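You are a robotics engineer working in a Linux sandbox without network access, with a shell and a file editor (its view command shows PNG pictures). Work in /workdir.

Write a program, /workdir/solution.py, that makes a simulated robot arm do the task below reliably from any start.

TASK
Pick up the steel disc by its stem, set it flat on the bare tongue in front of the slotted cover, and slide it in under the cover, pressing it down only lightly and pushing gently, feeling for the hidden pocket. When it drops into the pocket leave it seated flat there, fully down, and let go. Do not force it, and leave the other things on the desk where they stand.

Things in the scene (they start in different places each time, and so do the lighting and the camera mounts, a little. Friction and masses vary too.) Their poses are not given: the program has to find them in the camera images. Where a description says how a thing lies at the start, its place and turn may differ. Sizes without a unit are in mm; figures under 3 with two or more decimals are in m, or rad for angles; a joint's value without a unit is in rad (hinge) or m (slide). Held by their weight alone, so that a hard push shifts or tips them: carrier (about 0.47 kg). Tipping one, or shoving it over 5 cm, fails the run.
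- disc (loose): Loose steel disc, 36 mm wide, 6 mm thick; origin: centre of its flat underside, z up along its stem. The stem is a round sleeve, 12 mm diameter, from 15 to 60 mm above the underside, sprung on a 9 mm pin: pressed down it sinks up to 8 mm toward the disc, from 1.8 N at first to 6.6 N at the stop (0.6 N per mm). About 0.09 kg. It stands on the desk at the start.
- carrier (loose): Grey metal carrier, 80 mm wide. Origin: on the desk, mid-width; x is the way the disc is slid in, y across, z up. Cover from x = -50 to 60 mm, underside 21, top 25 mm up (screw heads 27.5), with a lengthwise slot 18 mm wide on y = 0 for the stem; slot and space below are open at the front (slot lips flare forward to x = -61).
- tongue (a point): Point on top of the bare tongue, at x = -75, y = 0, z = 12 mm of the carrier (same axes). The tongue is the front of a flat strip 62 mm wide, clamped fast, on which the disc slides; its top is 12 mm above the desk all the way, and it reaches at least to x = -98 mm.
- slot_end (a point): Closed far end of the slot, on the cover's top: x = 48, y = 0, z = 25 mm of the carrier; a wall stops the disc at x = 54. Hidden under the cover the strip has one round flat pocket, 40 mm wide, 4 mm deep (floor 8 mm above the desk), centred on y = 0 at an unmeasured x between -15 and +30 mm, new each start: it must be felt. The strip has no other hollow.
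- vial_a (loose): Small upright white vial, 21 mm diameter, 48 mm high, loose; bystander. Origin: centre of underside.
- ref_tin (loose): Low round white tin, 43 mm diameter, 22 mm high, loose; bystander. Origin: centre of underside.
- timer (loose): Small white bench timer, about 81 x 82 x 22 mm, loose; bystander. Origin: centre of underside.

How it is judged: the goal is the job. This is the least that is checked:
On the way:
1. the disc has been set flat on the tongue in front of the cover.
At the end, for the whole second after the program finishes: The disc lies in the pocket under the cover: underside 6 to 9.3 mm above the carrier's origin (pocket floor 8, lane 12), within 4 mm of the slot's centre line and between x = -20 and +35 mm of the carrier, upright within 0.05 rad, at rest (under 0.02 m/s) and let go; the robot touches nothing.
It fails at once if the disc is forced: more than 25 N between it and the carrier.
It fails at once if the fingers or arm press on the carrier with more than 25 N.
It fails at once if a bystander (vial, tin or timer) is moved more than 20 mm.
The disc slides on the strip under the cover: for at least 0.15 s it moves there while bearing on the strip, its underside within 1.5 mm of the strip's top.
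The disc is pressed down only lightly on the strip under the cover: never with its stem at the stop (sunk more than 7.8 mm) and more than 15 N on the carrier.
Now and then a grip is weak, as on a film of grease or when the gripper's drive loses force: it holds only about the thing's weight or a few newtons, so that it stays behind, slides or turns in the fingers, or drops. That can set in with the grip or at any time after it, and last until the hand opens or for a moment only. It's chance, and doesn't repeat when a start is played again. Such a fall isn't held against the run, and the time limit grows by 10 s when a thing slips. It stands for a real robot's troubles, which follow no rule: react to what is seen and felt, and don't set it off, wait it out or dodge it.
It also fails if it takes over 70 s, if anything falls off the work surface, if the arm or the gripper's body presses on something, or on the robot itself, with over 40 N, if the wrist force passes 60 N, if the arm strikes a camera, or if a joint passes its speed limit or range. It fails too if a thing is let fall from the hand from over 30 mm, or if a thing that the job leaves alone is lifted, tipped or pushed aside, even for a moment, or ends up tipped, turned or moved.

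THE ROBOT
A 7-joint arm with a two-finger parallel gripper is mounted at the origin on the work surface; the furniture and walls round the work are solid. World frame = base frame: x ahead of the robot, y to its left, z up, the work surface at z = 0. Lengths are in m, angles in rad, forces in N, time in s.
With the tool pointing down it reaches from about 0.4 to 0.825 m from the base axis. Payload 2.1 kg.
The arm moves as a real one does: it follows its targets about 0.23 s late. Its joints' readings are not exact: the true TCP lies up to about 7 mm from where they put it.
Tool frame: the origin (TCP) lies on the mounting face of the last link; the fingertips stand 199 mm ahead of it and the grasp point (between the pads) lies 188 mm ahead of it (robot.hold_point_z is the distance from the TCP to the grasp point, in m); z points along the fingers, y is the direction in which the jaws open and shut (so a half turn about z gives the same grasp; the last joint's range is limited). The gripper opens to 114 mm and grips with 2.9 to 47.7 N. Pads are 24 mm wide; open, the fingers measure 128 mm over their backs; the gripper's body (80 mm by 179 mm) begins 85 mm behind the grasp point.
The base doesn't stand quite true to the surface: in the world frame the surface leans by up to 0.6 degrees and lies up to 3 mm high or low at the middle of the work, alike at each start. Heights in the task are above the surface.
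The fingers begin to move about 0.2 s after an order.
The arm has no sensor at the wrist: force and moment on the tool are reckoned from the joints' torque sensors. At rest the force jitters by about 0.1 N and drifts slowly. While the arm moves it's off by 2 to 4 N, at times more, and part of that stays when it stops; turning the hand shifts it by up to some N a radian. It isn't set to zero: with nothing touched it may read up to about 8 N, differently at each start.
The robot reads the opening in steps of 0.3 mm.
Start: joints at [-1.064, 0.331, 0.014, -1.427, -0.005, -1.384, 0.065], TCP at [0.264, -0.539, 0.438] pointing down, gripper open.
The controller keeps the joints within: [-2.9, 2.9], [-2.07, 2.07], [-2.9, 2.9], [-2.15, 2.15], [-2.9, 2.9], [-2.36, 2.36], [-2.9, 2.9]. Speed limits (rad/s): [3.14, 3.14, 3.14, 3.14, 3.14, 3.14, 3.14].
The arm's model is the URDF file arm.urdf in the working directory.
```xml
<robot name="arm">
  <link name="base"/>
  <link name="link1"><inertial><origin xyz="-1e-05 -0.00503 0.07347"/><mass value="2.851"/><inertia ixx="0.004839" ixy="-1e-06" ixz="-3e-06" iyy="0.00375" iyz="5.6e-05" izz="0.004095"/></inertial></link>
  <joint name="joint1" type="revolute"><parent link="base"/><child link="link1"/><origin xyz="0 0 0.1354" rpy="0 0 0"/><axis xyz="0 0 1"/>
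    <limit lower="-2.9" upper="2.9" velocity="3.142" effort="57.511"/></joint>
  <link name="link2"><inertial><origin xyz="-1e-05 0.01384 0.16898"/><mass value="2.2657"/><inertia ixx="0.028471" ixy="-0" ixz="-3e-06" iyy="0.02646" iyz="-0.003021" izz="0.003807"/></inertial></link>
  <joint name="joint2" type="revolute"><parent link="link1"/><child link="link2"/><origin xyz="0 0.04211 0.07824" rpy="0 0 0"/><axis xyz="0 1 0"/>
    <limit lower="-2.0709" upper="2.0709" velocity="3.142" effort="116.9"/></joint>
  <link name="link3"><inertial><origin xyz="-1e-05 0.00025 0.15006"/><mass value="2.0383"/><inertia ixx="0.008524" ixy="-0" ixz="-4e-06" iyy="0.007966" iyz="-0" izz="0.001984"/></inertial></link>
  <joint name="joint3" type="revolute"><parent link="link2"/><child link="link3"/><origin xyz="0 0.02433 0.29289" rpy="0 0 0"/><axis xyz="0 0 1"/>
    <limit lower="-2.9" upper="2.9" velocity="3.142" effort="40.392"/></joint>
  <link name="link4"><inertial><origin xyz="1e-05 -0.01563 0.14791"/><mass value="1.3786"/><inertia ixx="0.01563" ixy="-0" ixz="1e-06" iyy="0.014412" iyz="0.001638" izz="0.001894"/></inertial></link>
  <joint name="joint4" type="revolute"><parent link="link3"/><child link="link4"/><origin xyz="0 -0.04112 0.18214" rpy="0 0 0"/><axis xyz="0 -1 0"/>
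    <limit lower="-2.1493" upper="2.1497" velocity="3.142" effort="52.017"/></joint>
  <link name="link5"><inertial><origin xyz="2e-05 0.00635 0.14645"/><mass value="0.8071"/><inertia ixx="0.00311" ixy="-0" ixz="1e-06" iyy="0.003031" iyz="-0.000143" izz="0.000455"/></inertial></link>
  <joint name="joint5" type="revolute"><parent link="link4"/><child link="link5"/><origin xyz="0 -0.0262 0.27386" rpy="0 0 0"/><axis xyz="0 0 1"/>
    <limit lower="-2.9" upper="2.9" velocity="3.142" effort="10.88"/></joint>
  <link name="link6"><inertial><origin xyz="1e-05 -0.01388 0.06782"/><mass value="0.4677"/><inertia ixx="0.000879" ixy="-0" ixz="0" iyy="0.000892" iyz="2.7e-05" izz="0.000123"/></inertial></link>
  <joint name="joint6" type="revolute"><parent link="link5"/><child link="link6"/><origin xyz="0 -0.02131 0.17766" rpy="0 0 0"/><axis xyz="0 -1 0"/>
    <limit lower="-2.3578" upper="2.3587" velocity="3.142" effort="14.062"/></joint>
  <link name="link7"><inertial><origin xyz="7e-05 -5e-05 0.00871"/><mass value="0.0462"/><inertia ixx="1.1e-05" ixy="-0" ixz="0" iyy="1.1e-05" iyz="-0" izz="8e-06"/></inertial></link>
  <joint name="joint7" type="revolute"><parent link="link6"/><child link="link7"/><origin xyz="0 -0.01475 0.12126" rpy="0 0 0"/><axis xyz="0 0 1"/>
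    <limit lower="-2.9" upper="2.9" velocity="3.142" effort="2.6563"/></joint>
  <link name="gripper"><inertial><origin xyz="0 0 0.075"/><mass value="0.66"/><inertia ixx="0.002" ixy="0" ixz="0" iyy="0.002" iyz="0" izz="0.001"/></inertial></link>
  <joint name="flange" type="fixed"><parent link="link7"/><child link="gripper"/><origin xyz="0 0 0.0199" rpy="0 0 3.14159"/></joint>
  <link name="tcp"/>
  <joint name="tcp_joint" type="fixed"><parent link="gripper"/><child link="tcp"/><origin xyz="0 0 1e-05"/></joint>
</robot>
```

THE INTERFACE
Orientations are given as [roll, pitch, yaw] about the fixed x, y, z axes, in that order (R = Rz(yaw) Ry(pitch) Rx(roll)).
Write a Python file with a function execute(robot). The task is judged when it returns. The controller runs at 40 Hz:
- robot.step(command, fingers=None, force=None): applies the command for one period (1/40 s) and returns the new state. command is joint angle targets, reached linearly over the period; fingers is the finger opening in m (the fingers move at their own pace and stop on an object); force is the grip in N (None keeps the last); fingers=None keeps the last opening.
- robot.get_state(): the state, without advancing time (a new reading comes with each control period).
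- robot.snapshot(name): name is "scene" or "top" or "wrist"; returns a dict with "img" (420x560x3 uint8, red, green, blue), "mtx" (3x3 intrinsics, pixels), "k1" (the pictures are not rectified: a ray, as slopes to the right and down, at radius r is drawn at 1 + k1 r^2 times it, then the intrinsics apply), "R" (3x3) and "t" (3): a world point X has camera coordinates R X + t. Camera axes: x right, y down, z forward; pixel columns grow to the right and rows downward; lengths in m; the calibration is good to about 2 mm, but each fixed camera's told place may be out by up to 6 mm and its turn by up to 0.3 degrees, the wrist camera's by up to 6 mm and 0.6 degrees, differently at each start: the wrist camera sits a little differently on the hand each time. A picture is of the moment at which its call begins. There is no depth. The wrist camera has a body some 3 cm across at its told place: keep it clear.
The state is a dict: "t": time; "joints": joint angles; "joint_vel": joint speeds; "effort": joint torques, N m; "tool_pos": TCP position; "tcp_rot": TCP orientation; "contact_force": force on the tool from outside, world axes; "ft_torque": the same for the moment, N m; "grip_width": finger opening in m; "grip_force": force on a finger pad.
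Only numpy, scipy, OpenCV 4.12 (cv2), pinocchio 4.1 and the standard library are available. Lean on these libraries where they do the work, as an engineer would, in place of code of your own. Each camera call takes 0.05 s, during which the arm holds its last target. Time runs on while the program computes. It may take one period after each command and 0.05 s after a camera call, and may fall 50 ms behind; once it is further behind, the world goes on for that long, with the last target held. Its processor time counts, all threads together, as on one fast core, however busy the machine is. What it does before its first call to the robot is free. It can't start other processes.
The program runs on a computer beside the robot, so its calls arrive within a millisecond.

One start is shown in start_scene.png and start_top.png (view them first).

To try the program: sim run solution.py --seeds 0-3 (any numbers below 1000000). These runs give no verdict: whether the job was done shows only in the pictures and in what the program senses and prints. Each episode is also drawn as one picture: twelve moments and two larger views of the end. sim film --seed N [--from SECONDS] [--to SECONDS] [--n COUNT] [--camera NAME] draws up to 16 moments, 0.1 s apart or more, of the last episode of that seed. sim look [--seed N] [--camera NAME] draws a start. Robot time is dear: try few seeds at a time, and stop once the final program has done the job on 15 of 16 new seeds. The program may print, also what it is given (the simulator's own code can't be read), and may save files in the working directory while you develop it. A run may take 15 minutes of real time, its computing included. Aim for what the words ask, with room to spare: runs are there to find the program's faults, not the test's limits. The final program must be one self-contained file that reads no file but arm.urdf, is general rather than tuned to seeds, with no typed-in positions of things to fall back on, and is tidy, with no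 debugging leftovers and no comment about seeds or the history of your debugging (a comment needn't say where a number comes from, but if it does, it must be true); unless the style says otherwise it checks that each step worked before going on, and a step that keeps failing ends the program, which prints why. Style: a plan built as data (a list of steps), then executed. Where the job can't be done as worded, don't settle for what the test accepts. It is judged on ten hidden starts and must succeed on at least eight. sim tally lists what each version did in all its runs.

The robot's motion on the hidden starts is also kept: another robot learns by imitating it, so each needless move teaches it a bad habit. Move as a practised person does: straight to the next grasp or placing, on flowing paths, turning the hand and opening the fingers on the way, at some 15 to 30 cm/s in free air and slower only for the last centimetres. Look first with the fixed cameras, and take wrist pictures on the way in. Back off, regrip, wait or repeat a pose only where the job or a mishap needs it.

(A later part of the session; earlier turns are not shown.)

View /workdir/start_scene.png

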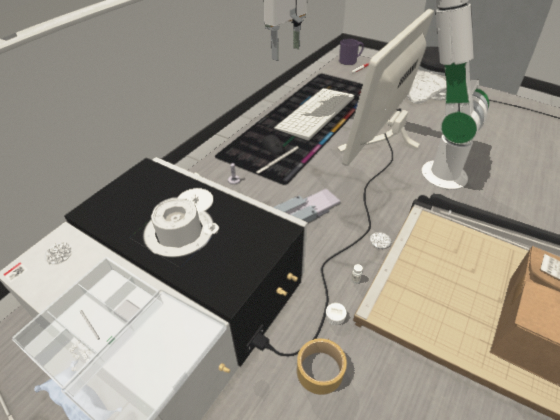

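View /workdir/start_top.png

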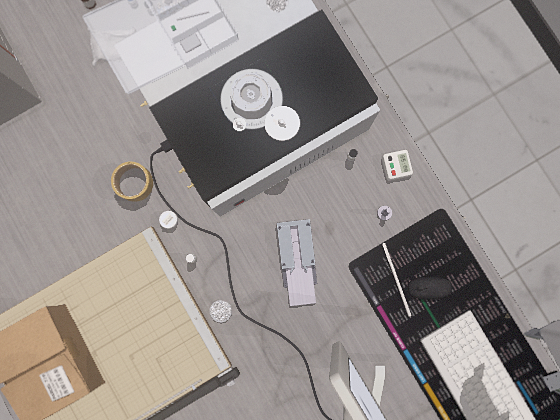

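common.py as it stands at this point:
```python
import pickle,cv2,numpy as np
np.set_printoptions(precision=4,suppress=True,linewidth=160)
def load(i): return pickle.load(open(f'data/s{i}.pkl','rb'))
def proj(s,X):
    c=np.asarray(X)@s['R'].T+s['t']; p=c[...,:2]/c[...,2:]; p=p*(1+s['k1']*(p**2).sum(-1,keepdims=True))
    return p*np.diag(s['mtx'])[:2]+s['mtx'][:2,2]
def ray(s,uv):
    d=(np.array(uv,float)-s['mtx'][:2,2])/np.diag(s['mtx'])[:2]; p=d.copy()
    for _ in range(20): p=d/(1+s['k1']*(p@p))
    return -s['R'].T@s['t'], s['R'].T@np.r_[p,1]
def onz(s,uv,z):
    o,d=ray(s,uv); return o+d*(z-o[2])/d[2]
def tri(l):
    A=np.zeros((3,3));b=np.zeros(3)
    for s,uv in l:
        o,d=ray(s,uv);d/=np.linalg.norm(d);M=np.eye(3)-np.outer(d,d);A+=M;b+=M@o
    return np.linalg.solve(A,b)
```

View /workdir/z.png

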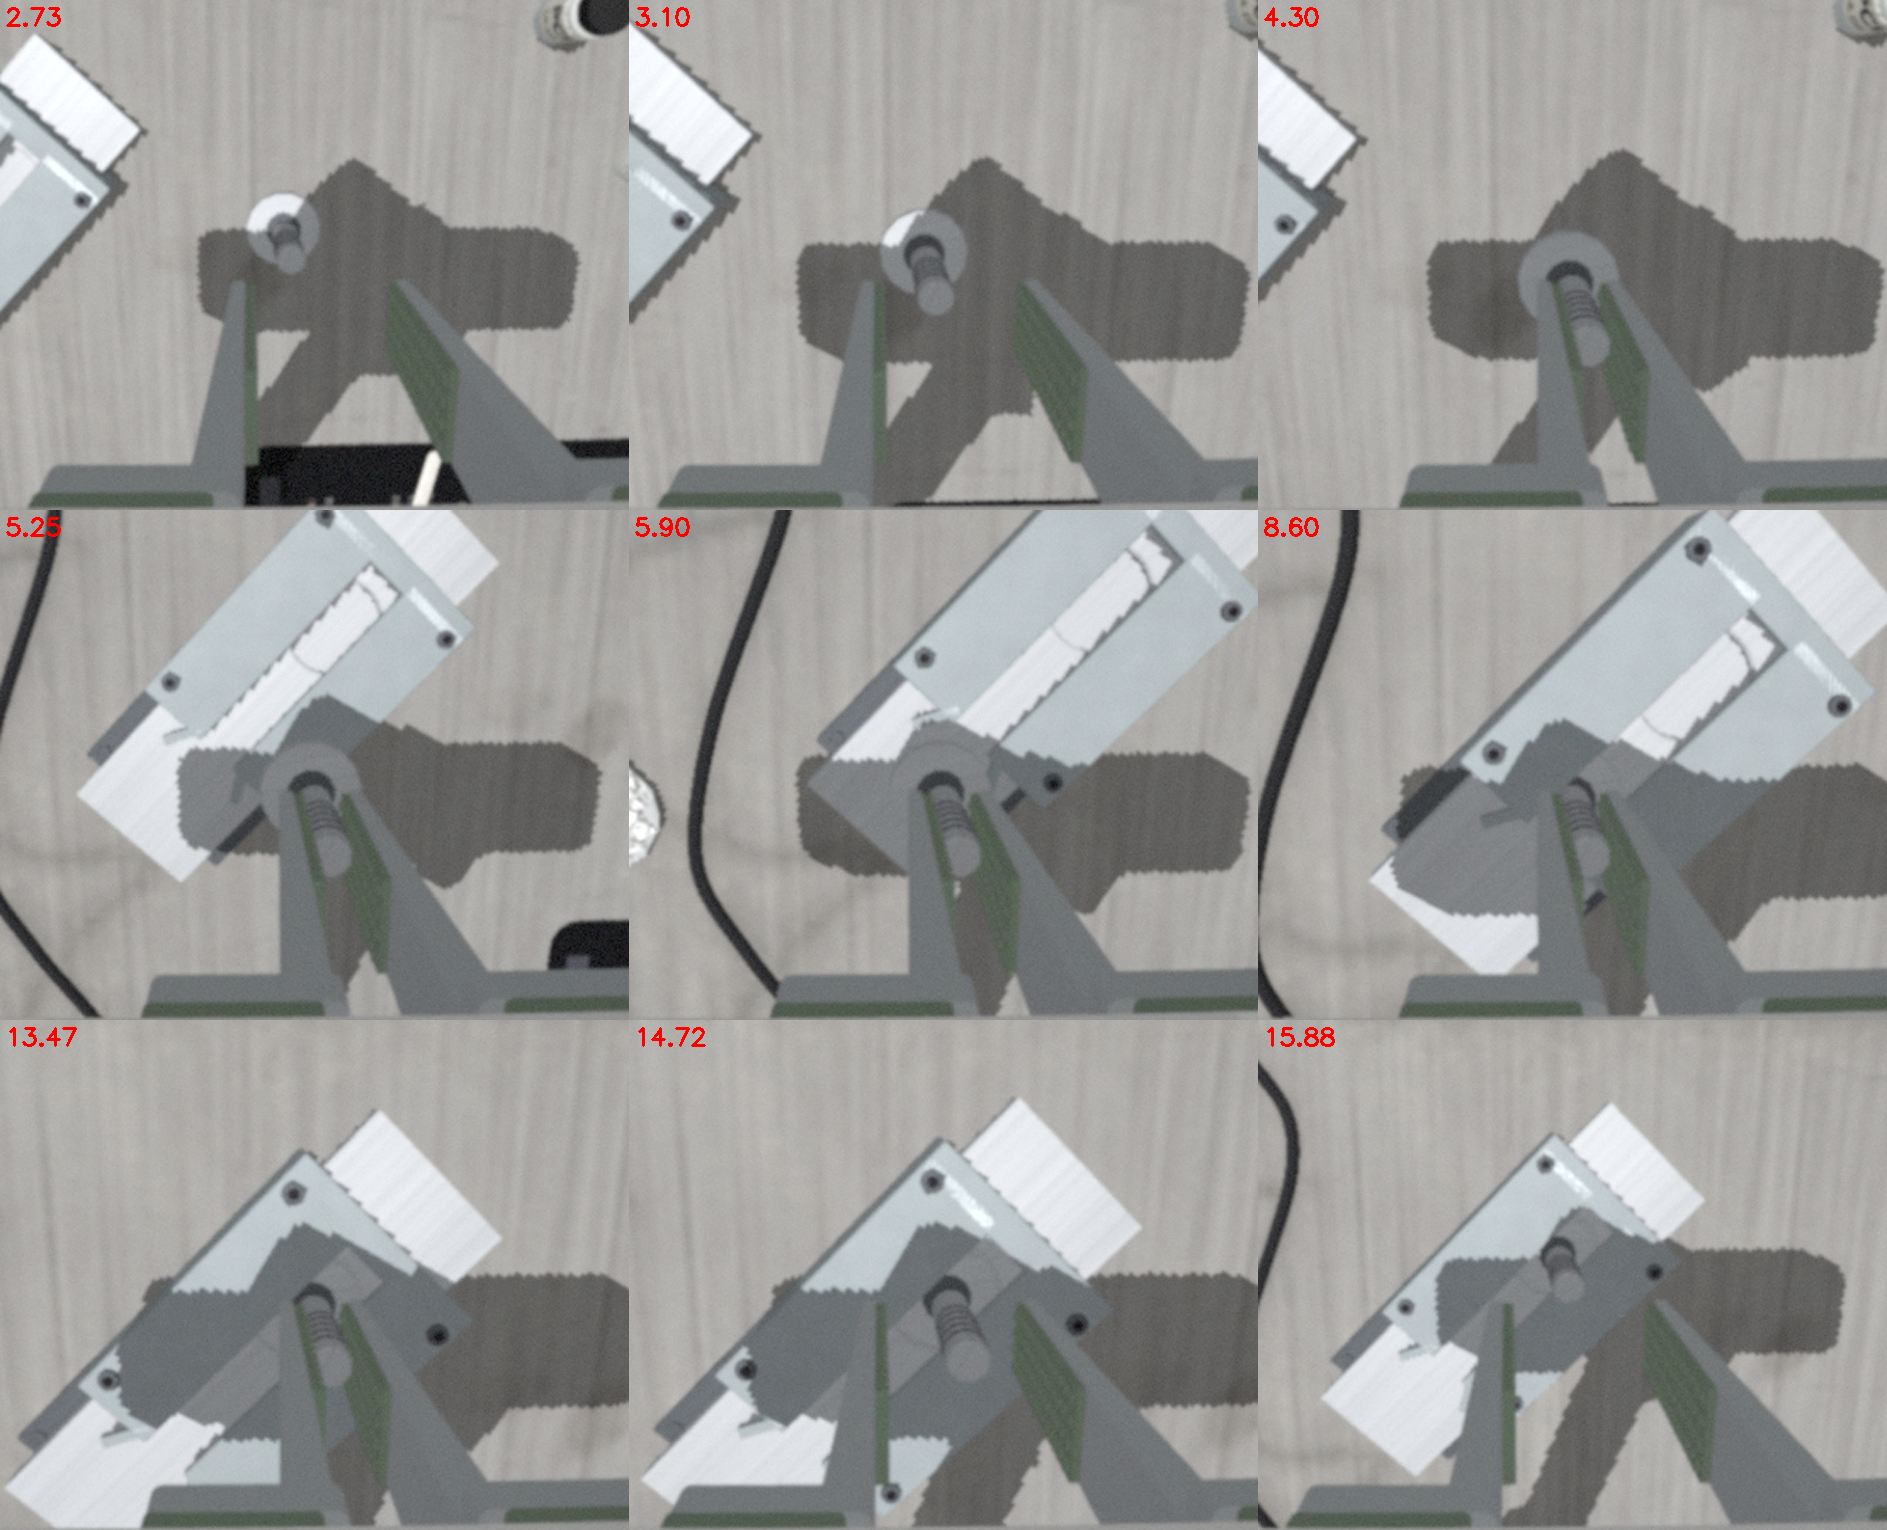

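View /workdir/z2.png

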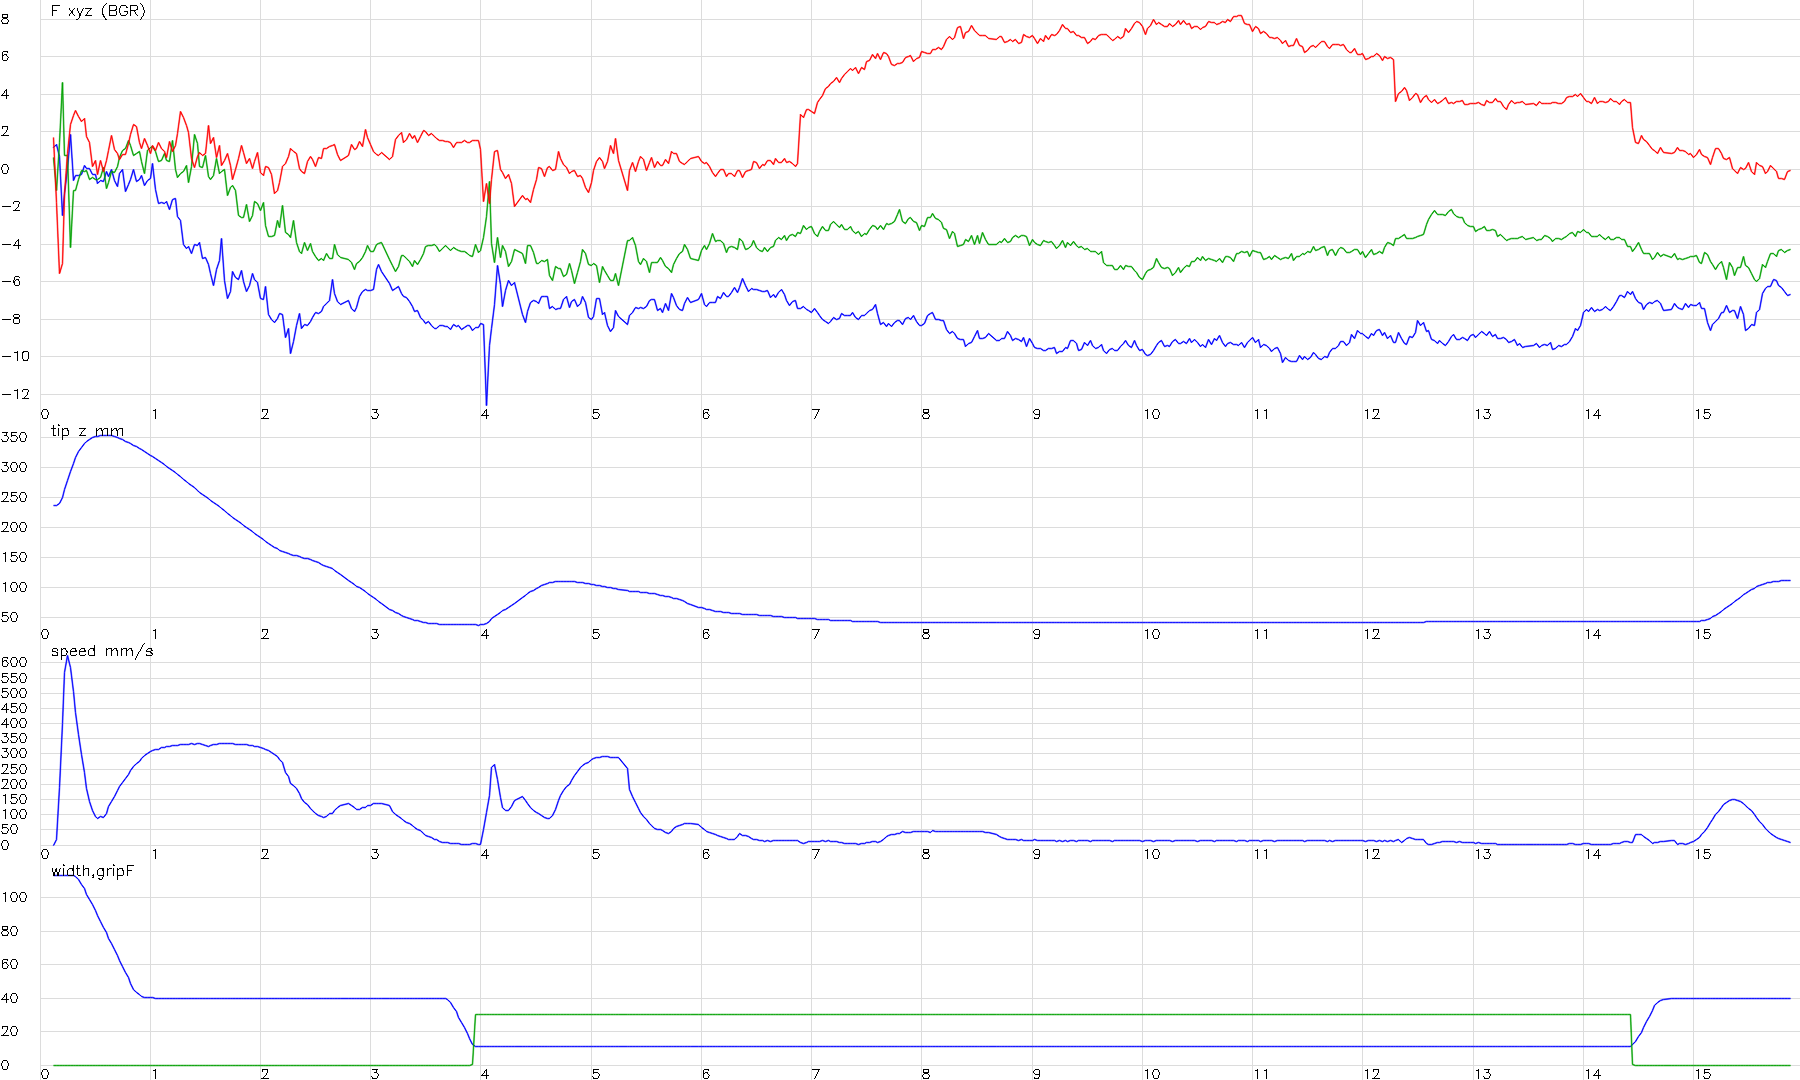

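```bash
cd /workdir; cat > tr.py <<'E'
from common import *
import sys,pinocchio as pin
from scipy.spatial.transform import Rotation as Ro
M=pin.buildModelFromUrdf('arm.urdf');D=M.createData();F=M.getFrameId('tcp')
def tip(q): pin.framesForwardKinematics(M,D,np.array(q));T=D.oMf[F];return T.translation+T.rotation[:,2]*.199
log,pics,LOG=pickle.load(open(f'data/r{sys.argv[1]}.pkl','rb'))
c=[l for l in LOG if l[1]=='car' and l[0]<float(sys.argv[2])+1][-1];R=Ro.from_euler('z',c[3][2],degrees=True).as_matrix()
for q,f,s in log[::int(sys.argv[4])]:
    if float(sys.argv[2])<s['t']<float(sys.argv[3]):
        a=(tip(q)*1e3-c[2])@R;b=(tip(s['joints'])*1e3-c[2])@R
        print('%.2f'%s['t'],a.round(1),b.round(2),(s['contact_force']@R).round(1),np.degrees(s['tcp_rot'][:2]).round(2),round(s['grip_width']*1e3,1),round(s['grip_force'],1))
E
python3 tr.py 0 6.6 11 4; python3 tr.py 0 12.1 15 2; cat > h.py <<'E'
from common import *
log,pics,LOG=pickle.load(open(f'data/r0.pkl','rb'))
ims=[cv2.convertScaleAbs(cv2.resize(p['img'][200:310,265:365,::-1],None,fx=6,fy=6,interpolation=cv2.INTER_CUBIC),alpha=2) for n,s,p in [pics[i] for i in (3,4,6,7,8,9)]]
cv2.imwrite('z.png',np.vstack([np.hstack(ims[:3]),np.hstack(ims[3:])]))
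E
python3 h.py
```

View /workdir/z.png

```text
6.67 [-75.9   0.1  46.9] [-75.88   0.17  50.06] [-4.6 -2.2 -7. ] [-179.99    0.01] 11.1 30.0
6.78 [-75.9   0.1  45.5] [-75.93   0.12  48.63] [-4.8 -2.2 -7.2] [-179.99    0.01] 11.1 30.0
6.88 [-75.9   0.1  44.1] [-75.92   0.08  47.2 ] [-5.3 -1.9 -7.2] [-180.    0.] 11.1 30.0
6.97 [-75.9   0.1  43.2] [-75.88   0.04  46.32] [-5.4 -1.7 -4.4] [-179.99    0.03] 11.1 30.0
7.08 [-75.9   0.1  41.7] [-75.88   0.05  45.11] [-5.6 -2.  -3.9] [-179.99    0.03] 11.1 30.0
7.17 [-75.9   0.1  41.5] [-75.85   0.06  43.81] [-6.1 -1.7 -3. ] [180.     0.02] 11.1 30.0
7.28 [-75.9   0.1  41.5] [-75.87   0.05  42.83] [-5.7 -1.6 -2.7] [-180.      0.01] 11.1 30.0
7.38 [-75.7   0.1  41.5] [-75.85   0.06  42.29] [-5.5 -1.9 -2.3] [180.   0.] 11.1 30.0
7.47 [-72.5   0.1  41.5] [-75.86   0.04  41.93] [-5.6 -2.1 -2.2] [-180.      0.02] 11.1 30.0
7.58 [-68.    0.1  41.5] [-75.91   0.05  41.  ] [-5.2 -1.6 -1.7] [-179.97    0.1 ] 11.1 30.0
7.67 [-63.5   0.1  41.5] [-74.55   0.36  40.34] [-6.3 -1.7 -1.4] [-179.92    0.2 ] 11.1 30.0
7.78 [-59.    0.1  41.5] [-71.11   1.1   40.3 ] [-6.1 -1.1 -1.9] [-179.92    0.2 ] 11.1 30.0
7.88 [-54.5   0.1  41.5] [-67.01   1.33  40.31] [-5.9 -1.3 -1.6] [-179.91    0.18] 11.1 30.0
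7.97 [-50.    0.1  41.5] [-62.7    1.41  40.29] [-6.2 -2.  -1.6] [-179.91    0.18] 11.1 30.0
8.07 [-45.5   0.1  41.5] [-58.31   1.46  40.3 ] [-5.7 -1.2 -1.4] [-179.91    0.18] 11.1 30.0
8.18 [-41.    0.1  41.5] [-53.81   1.5   40.31] [-6.  -1.6 -1.2] [-179.91    0.18] 11.1 30.0
8.28 [-36.5   0.1  41.5] [-49.32   1.52  40.32] [-6.5 -2.2 -0.6] [-179.91    0.18] 11.1 30.0
8.38 [-32.    0.1  41.5] [-44.82   1.57  40.33] [-6.7 -2.9 -0.6] [-179.91    0.18] 11.1 30.0
8.47 [-27.8   0.1  41.5] [-40.33   1.59  40.32] [-6.6 -2.9 -0.2] [-179.91    0.18] 11.1 30.0
8.57 [-25.7   0.1  41.5] [-35.91   1.64  40.32] [-6.7 -2.6 -0.5] [-179.91    0.17] 11.1 30.0
8.72 [-24.3  -0.   41.5] [-31.08   1.65  40.34] [-6.7 -2.8 -0.5] [-179.92    0.16] 11.1 30.0
8.82 [-22.9  -0.6  41.5] [-29.21   1.63  40.3 ] [-6.9 -2.6 -0.8] [-179.91    0.17] 11.1 30.0
8.93 [-21.5  -1.4  41.5] [-27.55   1.51  40.35] [-6.8 -2.4 -0.4] [-179.91    0.16] 11.1 30.0
9.03 [-20.1  -1.7  41.5] [-26.     1.15  40.35] [-7.2 -3.  -0.6] [-179.9     0.14] 11.1 30.0
9.12 [-18.7  -1.7  41.5] [-24.56   0.76  40.36] [-7.3 -2.9 -0.5] [-179.9     0.14] 11.1 30.0
9.22 [-17.3  -1.7  41.5] [-23.2    0.44  40.35] [-7.4 -3.3 -0.4] [-179.9     0.15] 11.1 30.0
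9.32 [-15.9  -1.7  41.5] [-21.82   0.25  40.32] [-7.2 -3.  -0.1] [-179.9     0.16] 11.1 30.0
9.43 [-14.5  -1.7  41.5] [-20.39   0.14  40.34] [-7.3 -3.2 -0.4] [-179.91    0.16] 11.1 30.0
9.53 [-13.1  -1.7  41.5] [-19.03   0.07  40.33] [-6.7 -3.3 -0.8] [-179.91    0.17] 11.1 30.0
9.62 [-11.7  -1.7  41.5] [-17.62   0.05  40.33] [-6.9 -3.4 -0.4] [-179.91    0.17] 11.1 30.0
9.72 [-10.3  -1.7  41.5] [-16.22   0.04  40.33] [-6.9 -4.1 -0.7] [-179.91    0.17] 11.1 30.0
9.82 [-8.9 -1.7 41.5] [-14.81   0.04  40.32] [-6.6 -4.3 -0.5] [-179.91    0.17] 11.1 30.0
9.93 [-7.5 -1.7 41.5] [-13.39   0.03  40.33] [-6.5 -4.3  0.2] [-179.91    0.17] 11.1 30.0
10.03 [-6.1 -1.7 41.5] [-12.     0.03  40.34] [-7.2 -4.7 -0.4] [-179.91    0.17] 11.1 30.0
10.12 [-4.7 -1.7 41.5] [-10.6    0.04  40.34] [-6.9 -3.8  0.1] [-179.91    0.17] 11.1 30.0
10.22 [-3.3 -1.7 41.5] [-9.2   0.09 40.35] [-6.8 -4.2  0. ] [-179.91    0.17] 11.1 30.0
10.32 [-1.9 -1.7 41.5] [-7.79  0.05 40.34] [-6.6 -4.2  0.3] [-179.91    0.17] 11.1 30.0
10.43 [-0.5 -1.7 41.5] [-6.42  0.09 40.33] [-6.4 -4.1  0.2] [-179.91    0.17] 11.1 30.0
10.53 [ 0.9 -1.7 41.5] [-5.02  0.07 40.32] [-6.9 -3.9 -0.1] [-179.91    0.17] 11.1 30.0
10.62 [ 2.3 -1.7 41.5] [-3.57  0.11 40.34] [-6.8 -3.8  0.3] [-179.91    0.16] 11.1 30.0
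10.72 [ 3.7 -1.7 41.5] [-2.22  0.12 40.33] [-6.7 -3.9  0.3] [-179.9     0.17] 11.1 30.0
10.82 [ 5.1 -1.7 41.5] [-0.81  0.13 40.33] [-6.8 -3.9  0.6] [-179.91    0.17] 11.1 30.0
10.93 [ 6.5 -1.7 41.5] [ 0.6   0.15 40.35] [-7.  -3.5  0.2] [-179.91    0.17] 11.1 30.0
12.12 [22.9 -1.6 41.3] [16.95  0.42 40.12] [-6.2 -3.3 -1.4] [-179.89    0.17] 11.1 30.0
12.18 [23.6 -1.6 41.3] [17.6   0.43 40.12] [-6.4 -3.3 -1.8] [-179.88    0.18] 11.1 30.0
12.22 [24.3 -1.6 41.3] [18.24  0.44 40.07] [-6.7 -2.8 -1.7] [-179.88    0.19] 11.1 30.0
12.28 [25.  -1.6 41.3] [18.91  0.43 40.08] [-6.9 -3.  -1.7] [-179.88    0.19] 11.1 30.0
12.32 [25.7 -1.6 41.3] [19.77  0.33 39.85] [-6.5 -2.5 -3.6] [-179.9     0.18] 11.1 30.0
12.38 [25.8 -1.6 41.3] [20.37  0.25 39.77] [-7.1 -2.5 -3.2] [-179.88    0.19] 11.1 30.0
12.43 [25.9 -1.6 41.3] [21.51  0.07 39.95] [-6.7 -2.6 -3.9] [-179.9     0.16] 11.1 30.0
12.47 [26.1 -1.6 41.3] [22.5  -0.13 40.18] [-6.5 -2.5 -3.5] [-179.92    0.13] 11.1 30.0
12.53 [26.4 -1.6 41.3] [23.36 -0.38 40.38] [-6.1 -2.3 -4. ] [-179.93    0.1 ] 11.1 30.0
12.57 [26.6 -1.6 41.3] [23.84 -0.55 40.54] [-6.6 -1.8 -3.6] [-179.92    0.09] 11.1 30.0
12.62 [26.9 -1.6 41.3] [23.92 -0.6  40.52] [-7.1 -1.4 -4. ] [-179.88    0.12] 11.1 30.0
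12.68 [27.1 -1.6 41.3] [24.2  -0.79 40.53] [-7.3 -1.5 -4.1] [-179.88    0.13] 11.1 30.0
12.72 [27.4 -1.6 41.3] [24.66 -1.07 40.59] [-7.3 -1.4 -3.9] [-179.89    0.12] 11.1 30.0
12.78 [27.6 -1.6 41.3] [25.18 -1.29 40.7 ] [-7.3 -1.3 -4.1] [-179.91    0.11] 11.1 30.0
12.82 [27.9 -1.6 41.3] [25.66 -1.46 40.78] [-6.9 -1.3 -4.1] [-179.92    0.1 ] 11.1 30.0
12.88 [28.1 -1.6 41.3] [26.13 -1.56 40.89] [-7.1 -1.5 -4. ] [-179.94    0.08] 11.1 30.0
12.93 [28.4 -1.6 41.3] [26.55 -1.7  40.96] [-7.  -1.8 -4.1] [-179.95    0.07] 11.1 30.0
12.97 [28.6 -1.6 41.3] [26.94 -1.75 41.01] [-6.8 -1.9 -4.1] [-179.96    0.06] 11.1 30.0
13.03 [28.7 -1.6 41.3] [27.28 -1.83 41.04] [-6.8 -2.2 -4.1] [-179.97    0.06] 11.1 30.0
13.07 [28.7 -1.6 41.3] [27.63 -1.86 41.11] [-6.5 -2.  -4.1] [-179.98    0.05] 11.1 30.0
13.12 [28.7 -1.6 41.3] [27.9  -1.88 41.15] [-6.7 -2.1 -3.9] [-179.98    0.04] 11.1 30.0
13.18 [28.7 -1.6 41.3] [28.14 -1.89 41.17] [-6.8 -2.1 -4. ] [-179.99    0.04] 11.1 30.0
13.22 [28.7 -1.6 41.3] [28.28 -1.9  41.2 ] [-6.8 -2.5 -3.9] [-179.99    0.03] 11.1 30.0
13.28 [28.7 -1.6 41.3] [28.4  -1.87 41.23] [-6.7 -2.5 -4.2] [-180.      0.03] 11.1 30.0
13.32 [28.7 -1.6 41.3] [28.51 -1.88 41.25] [-7.  -2.7 -4.1] [-180.      0.03] 11.1 30.0
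13.38 [28.7 -1.6 41.3] [28.55 -1.85 41.25] [-6.8 -2.6 -4.1] [180.     0.03] 11.1 30.0
13.43 [28.7 -1.6 41.3] [28.61 -1.88 41.26] [-7.  -2.6 -4. ] [180.     0.02] 11.1 30.0
13.47 [28.7 -1.6 41.3] [28.64 -1.85 41.28] [-7.1 -2.8 -4.1] [180.     0.02] 11.1 30.0
13.57 [28.6 -1.6 41.3] [28.7  -1.86 41.31] [-7.  -2.8 -4.2] [179.99   0.02] 11.1 30.0
13.62 [28.1 -1.6 41.3] [28.72 -1.85 41.32] [-7.1 -2.8 -4.1] [179.99   0.02] 11.1 30.0
13.68 [27.  -1.6 41.3] [28.7  -1.85 41.31] [-7.1 -2.6 -4.1] [179.99   0.02] 11.1 30.0
13.72 [25.9 -1.6 41.3] [28.72 -1.85 41.31] [-7.3 -2.9 -4. ] [179.99   0.02] 11.1 30.0
13.78 [25.3 -1.6 41.3] [28.69 -1.83 41.31] [-7.1 -2.7 -4.1] [179.99   0.02] 11.1 30.0
13.82 [25.2 -1.6 41.3] [28.7  -1.83 41.31] [-7.1 -2.7 -4. ] [179.99   0.02] 11.1 30.0
13.88 [25.2 -1.6 41.3] [28.69 -1.85 41.14] [-7.  -2.4 -3.7] [179.98  -0.  ] 11.1 30.0
13.93 [25.2 -1.6 41.3] [28.65 -1.88 41.05] [-6.3 -2.4 -3.6] [179.95  -0.05] 11.1 30.0
13.97 [25.2 -1.6 41.3] [28.57 -1.89 41.11] [-6.2 -2.1 -3.5] [179.93  -0.1 ] 11.1 30.0
14.03 [25.2 -1.6 41.3] [28.46 -1.91 41.3 ] [-5.3 -2.  -4. ] [179.9   -0.14] 11.1 30.0
14.07 [25.2 -1.6 41.3] [28.38 -1.9  41.4 ] [-5.2 -2.1 -4.1] [179.87  -0.18] 11.1 30.0
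14.12 [25.2 -1.6 41.3] [28.37 -1.89 41.45] [-5.3 -2.1 -4.1] [179.83  -0.23] 11.1 30.0
14.18 [25.2 -1.6 41.3] [28.35 -1.9  41.48] [-5.3 -2.2 -4. ] [179.81  -0.27] 11.1 30.0
14.22 [25.2 -1.6 41.3] [28.32 -1.88 41.49] [-5.3 -2.1 -4. ] [179.79  -0.31] 11.1 30.0
14.28 [25.2 -1.6 41.3] [28.32 -1.93 41.48] [-5.1 -2.3 -4. ] [179.78  -0.34] 11.1 30.0
14.32 [25.2 -1.6 41.3] [28.14 -1.99 41.57] [-4.6 -2.  -4.1] [179.8   -0.33] 11.1 30.0
14.38 [25.2 -1.6 41.3] [27.7  -2.07 41.62] [-4.6 -2.2 -3.9] [179.83  -0.28] 11.1 30.0
14.43 [25.2 -1.6 41.3] [27.26 -2.17 41.61] [-4.4 -2.5 -4. ] [179.86  -0.22] 11.1 30.0
14.47 [25.2 -1.6 41.3] [26.26 -2.25 41.24] [-4.6 -2.6 -6.2] [179.94  -0.11] 14.3 0.0
14.53 [25.2 -1.6 41.3] [24.64 -2.62 40.88] [-4.8 -2.7 -5.8] [-179.95    0.09] 19.7 0.0
14.57 [25.2 -1.6 41.3] [23.37 -2.86 40.79] [-4.8 -3.  -6.1] [-179.85    0.27] 26.0 0.0
14.62 [25.2 -1.6 41.3] [22.93 -2.85 40.82] [-4.7 -3.3 -6.5] [-179.83    0.34] 32.3 0.0
14.68 [25.2 -1.6 41.3] [23.28 -2.58 40.8 ] [-4.6 -2.8 -6.7] [-179.85    0.28] 37.4 0.0
14.72 [25.2 -1.6 41.3] [23.81 -2.31 40.79] [-5.1 -3.1 -6.7] [-179.9     0.19] 39.0 0.0
14.82 [25.2 -1.6 41.4] [25.14 -1.73 40.81] [-4.7 -3.  -6.7] [179.99  -0.02] 39.9 0.0
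14.88 [25.2 -1.6 42.2] [24.94 -1.75 40.79] [-5.  -3.3 -6.6] [-179.99    0.01] 39.9 0.0
14.93 [25.2 -1.6 44.2] [24.83 -1.77 40.82] [-4.7 -3.2 -6.6] [-179.98    0.02] 39.9 0.0
14.97 [25.2 -1.6 47.7] [24.77 -1.75 40.97] [-4.8 -3.1 -6.7] [-179.98    0.02] 39.9 0.0
```

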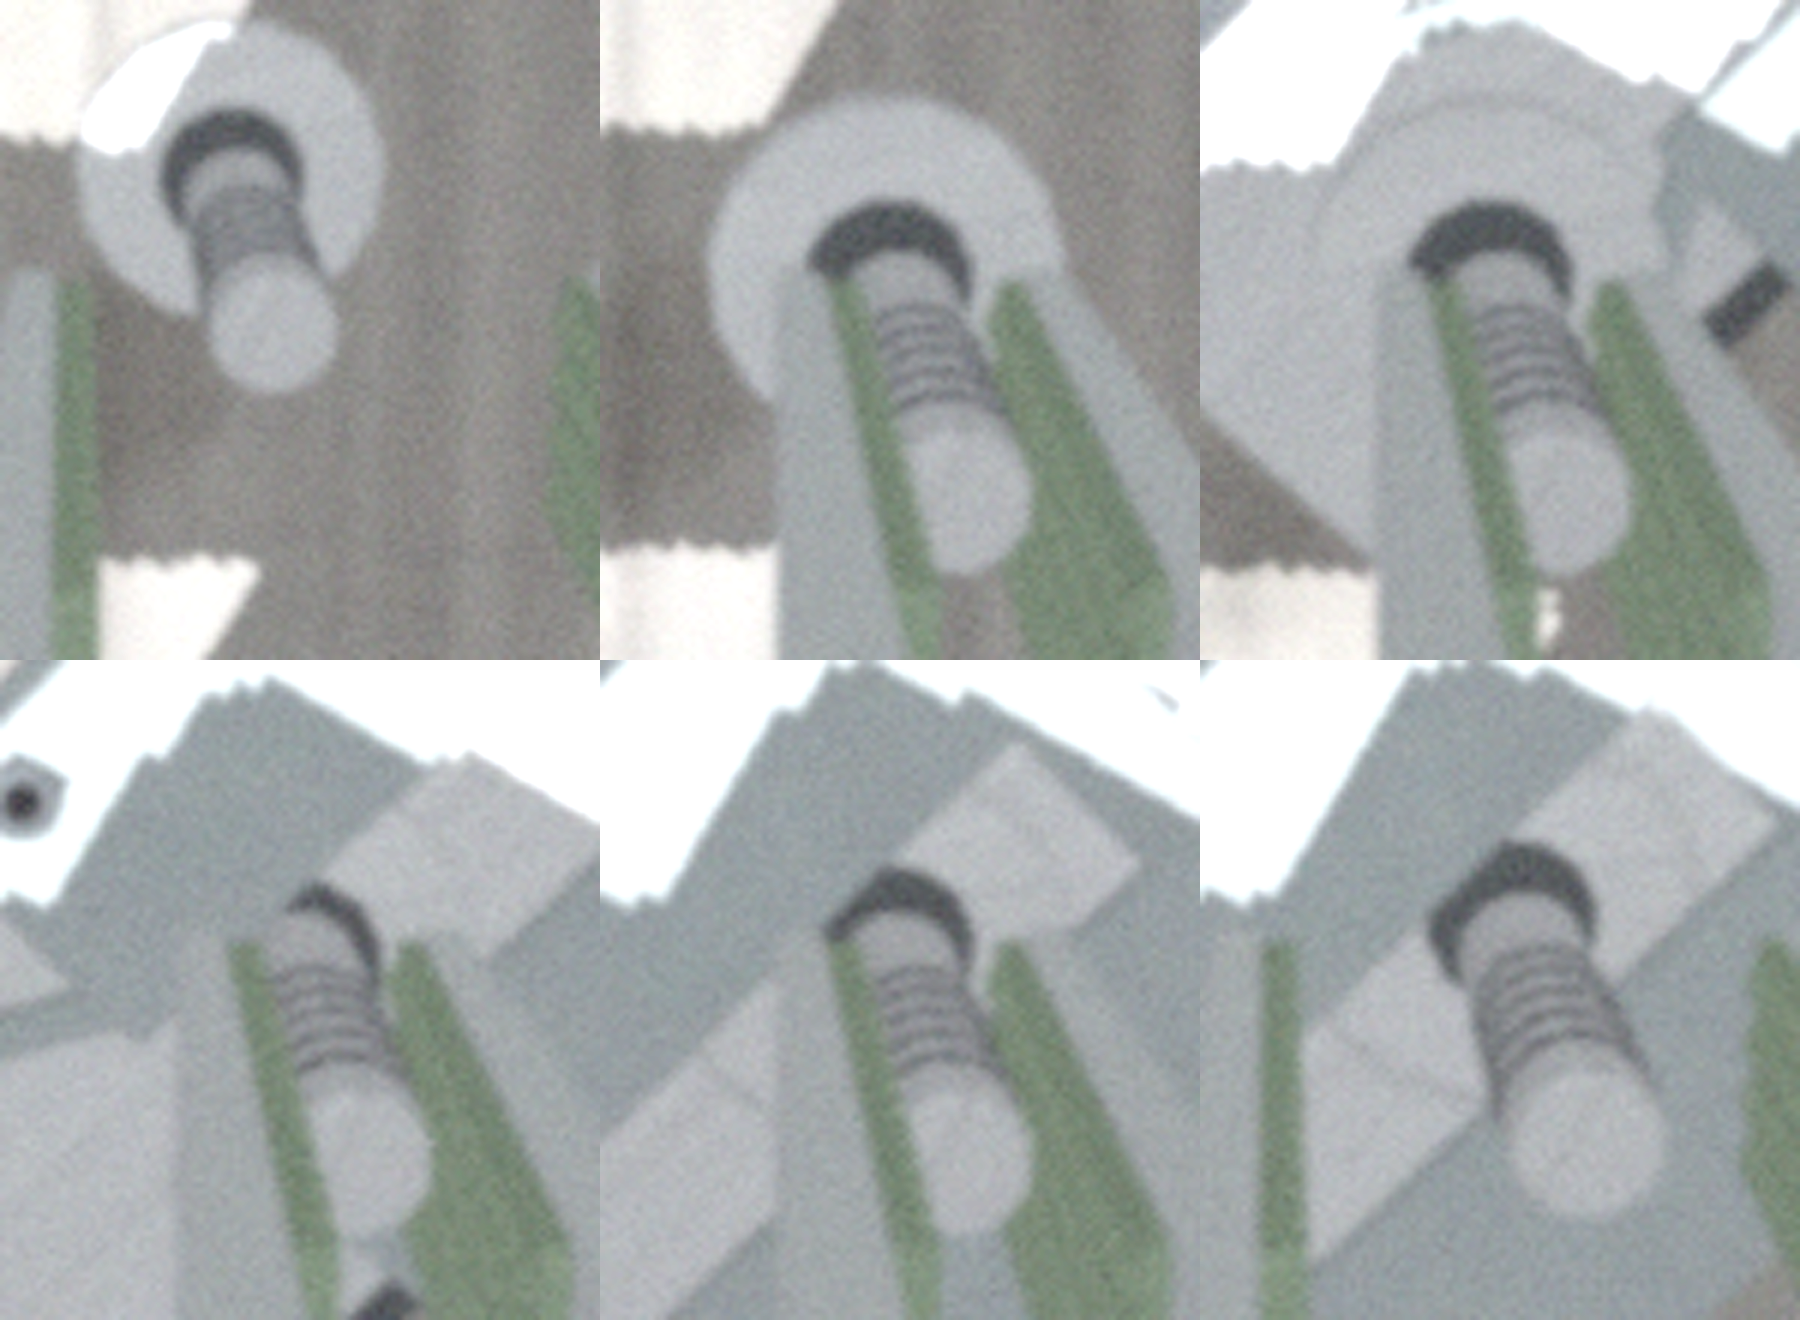

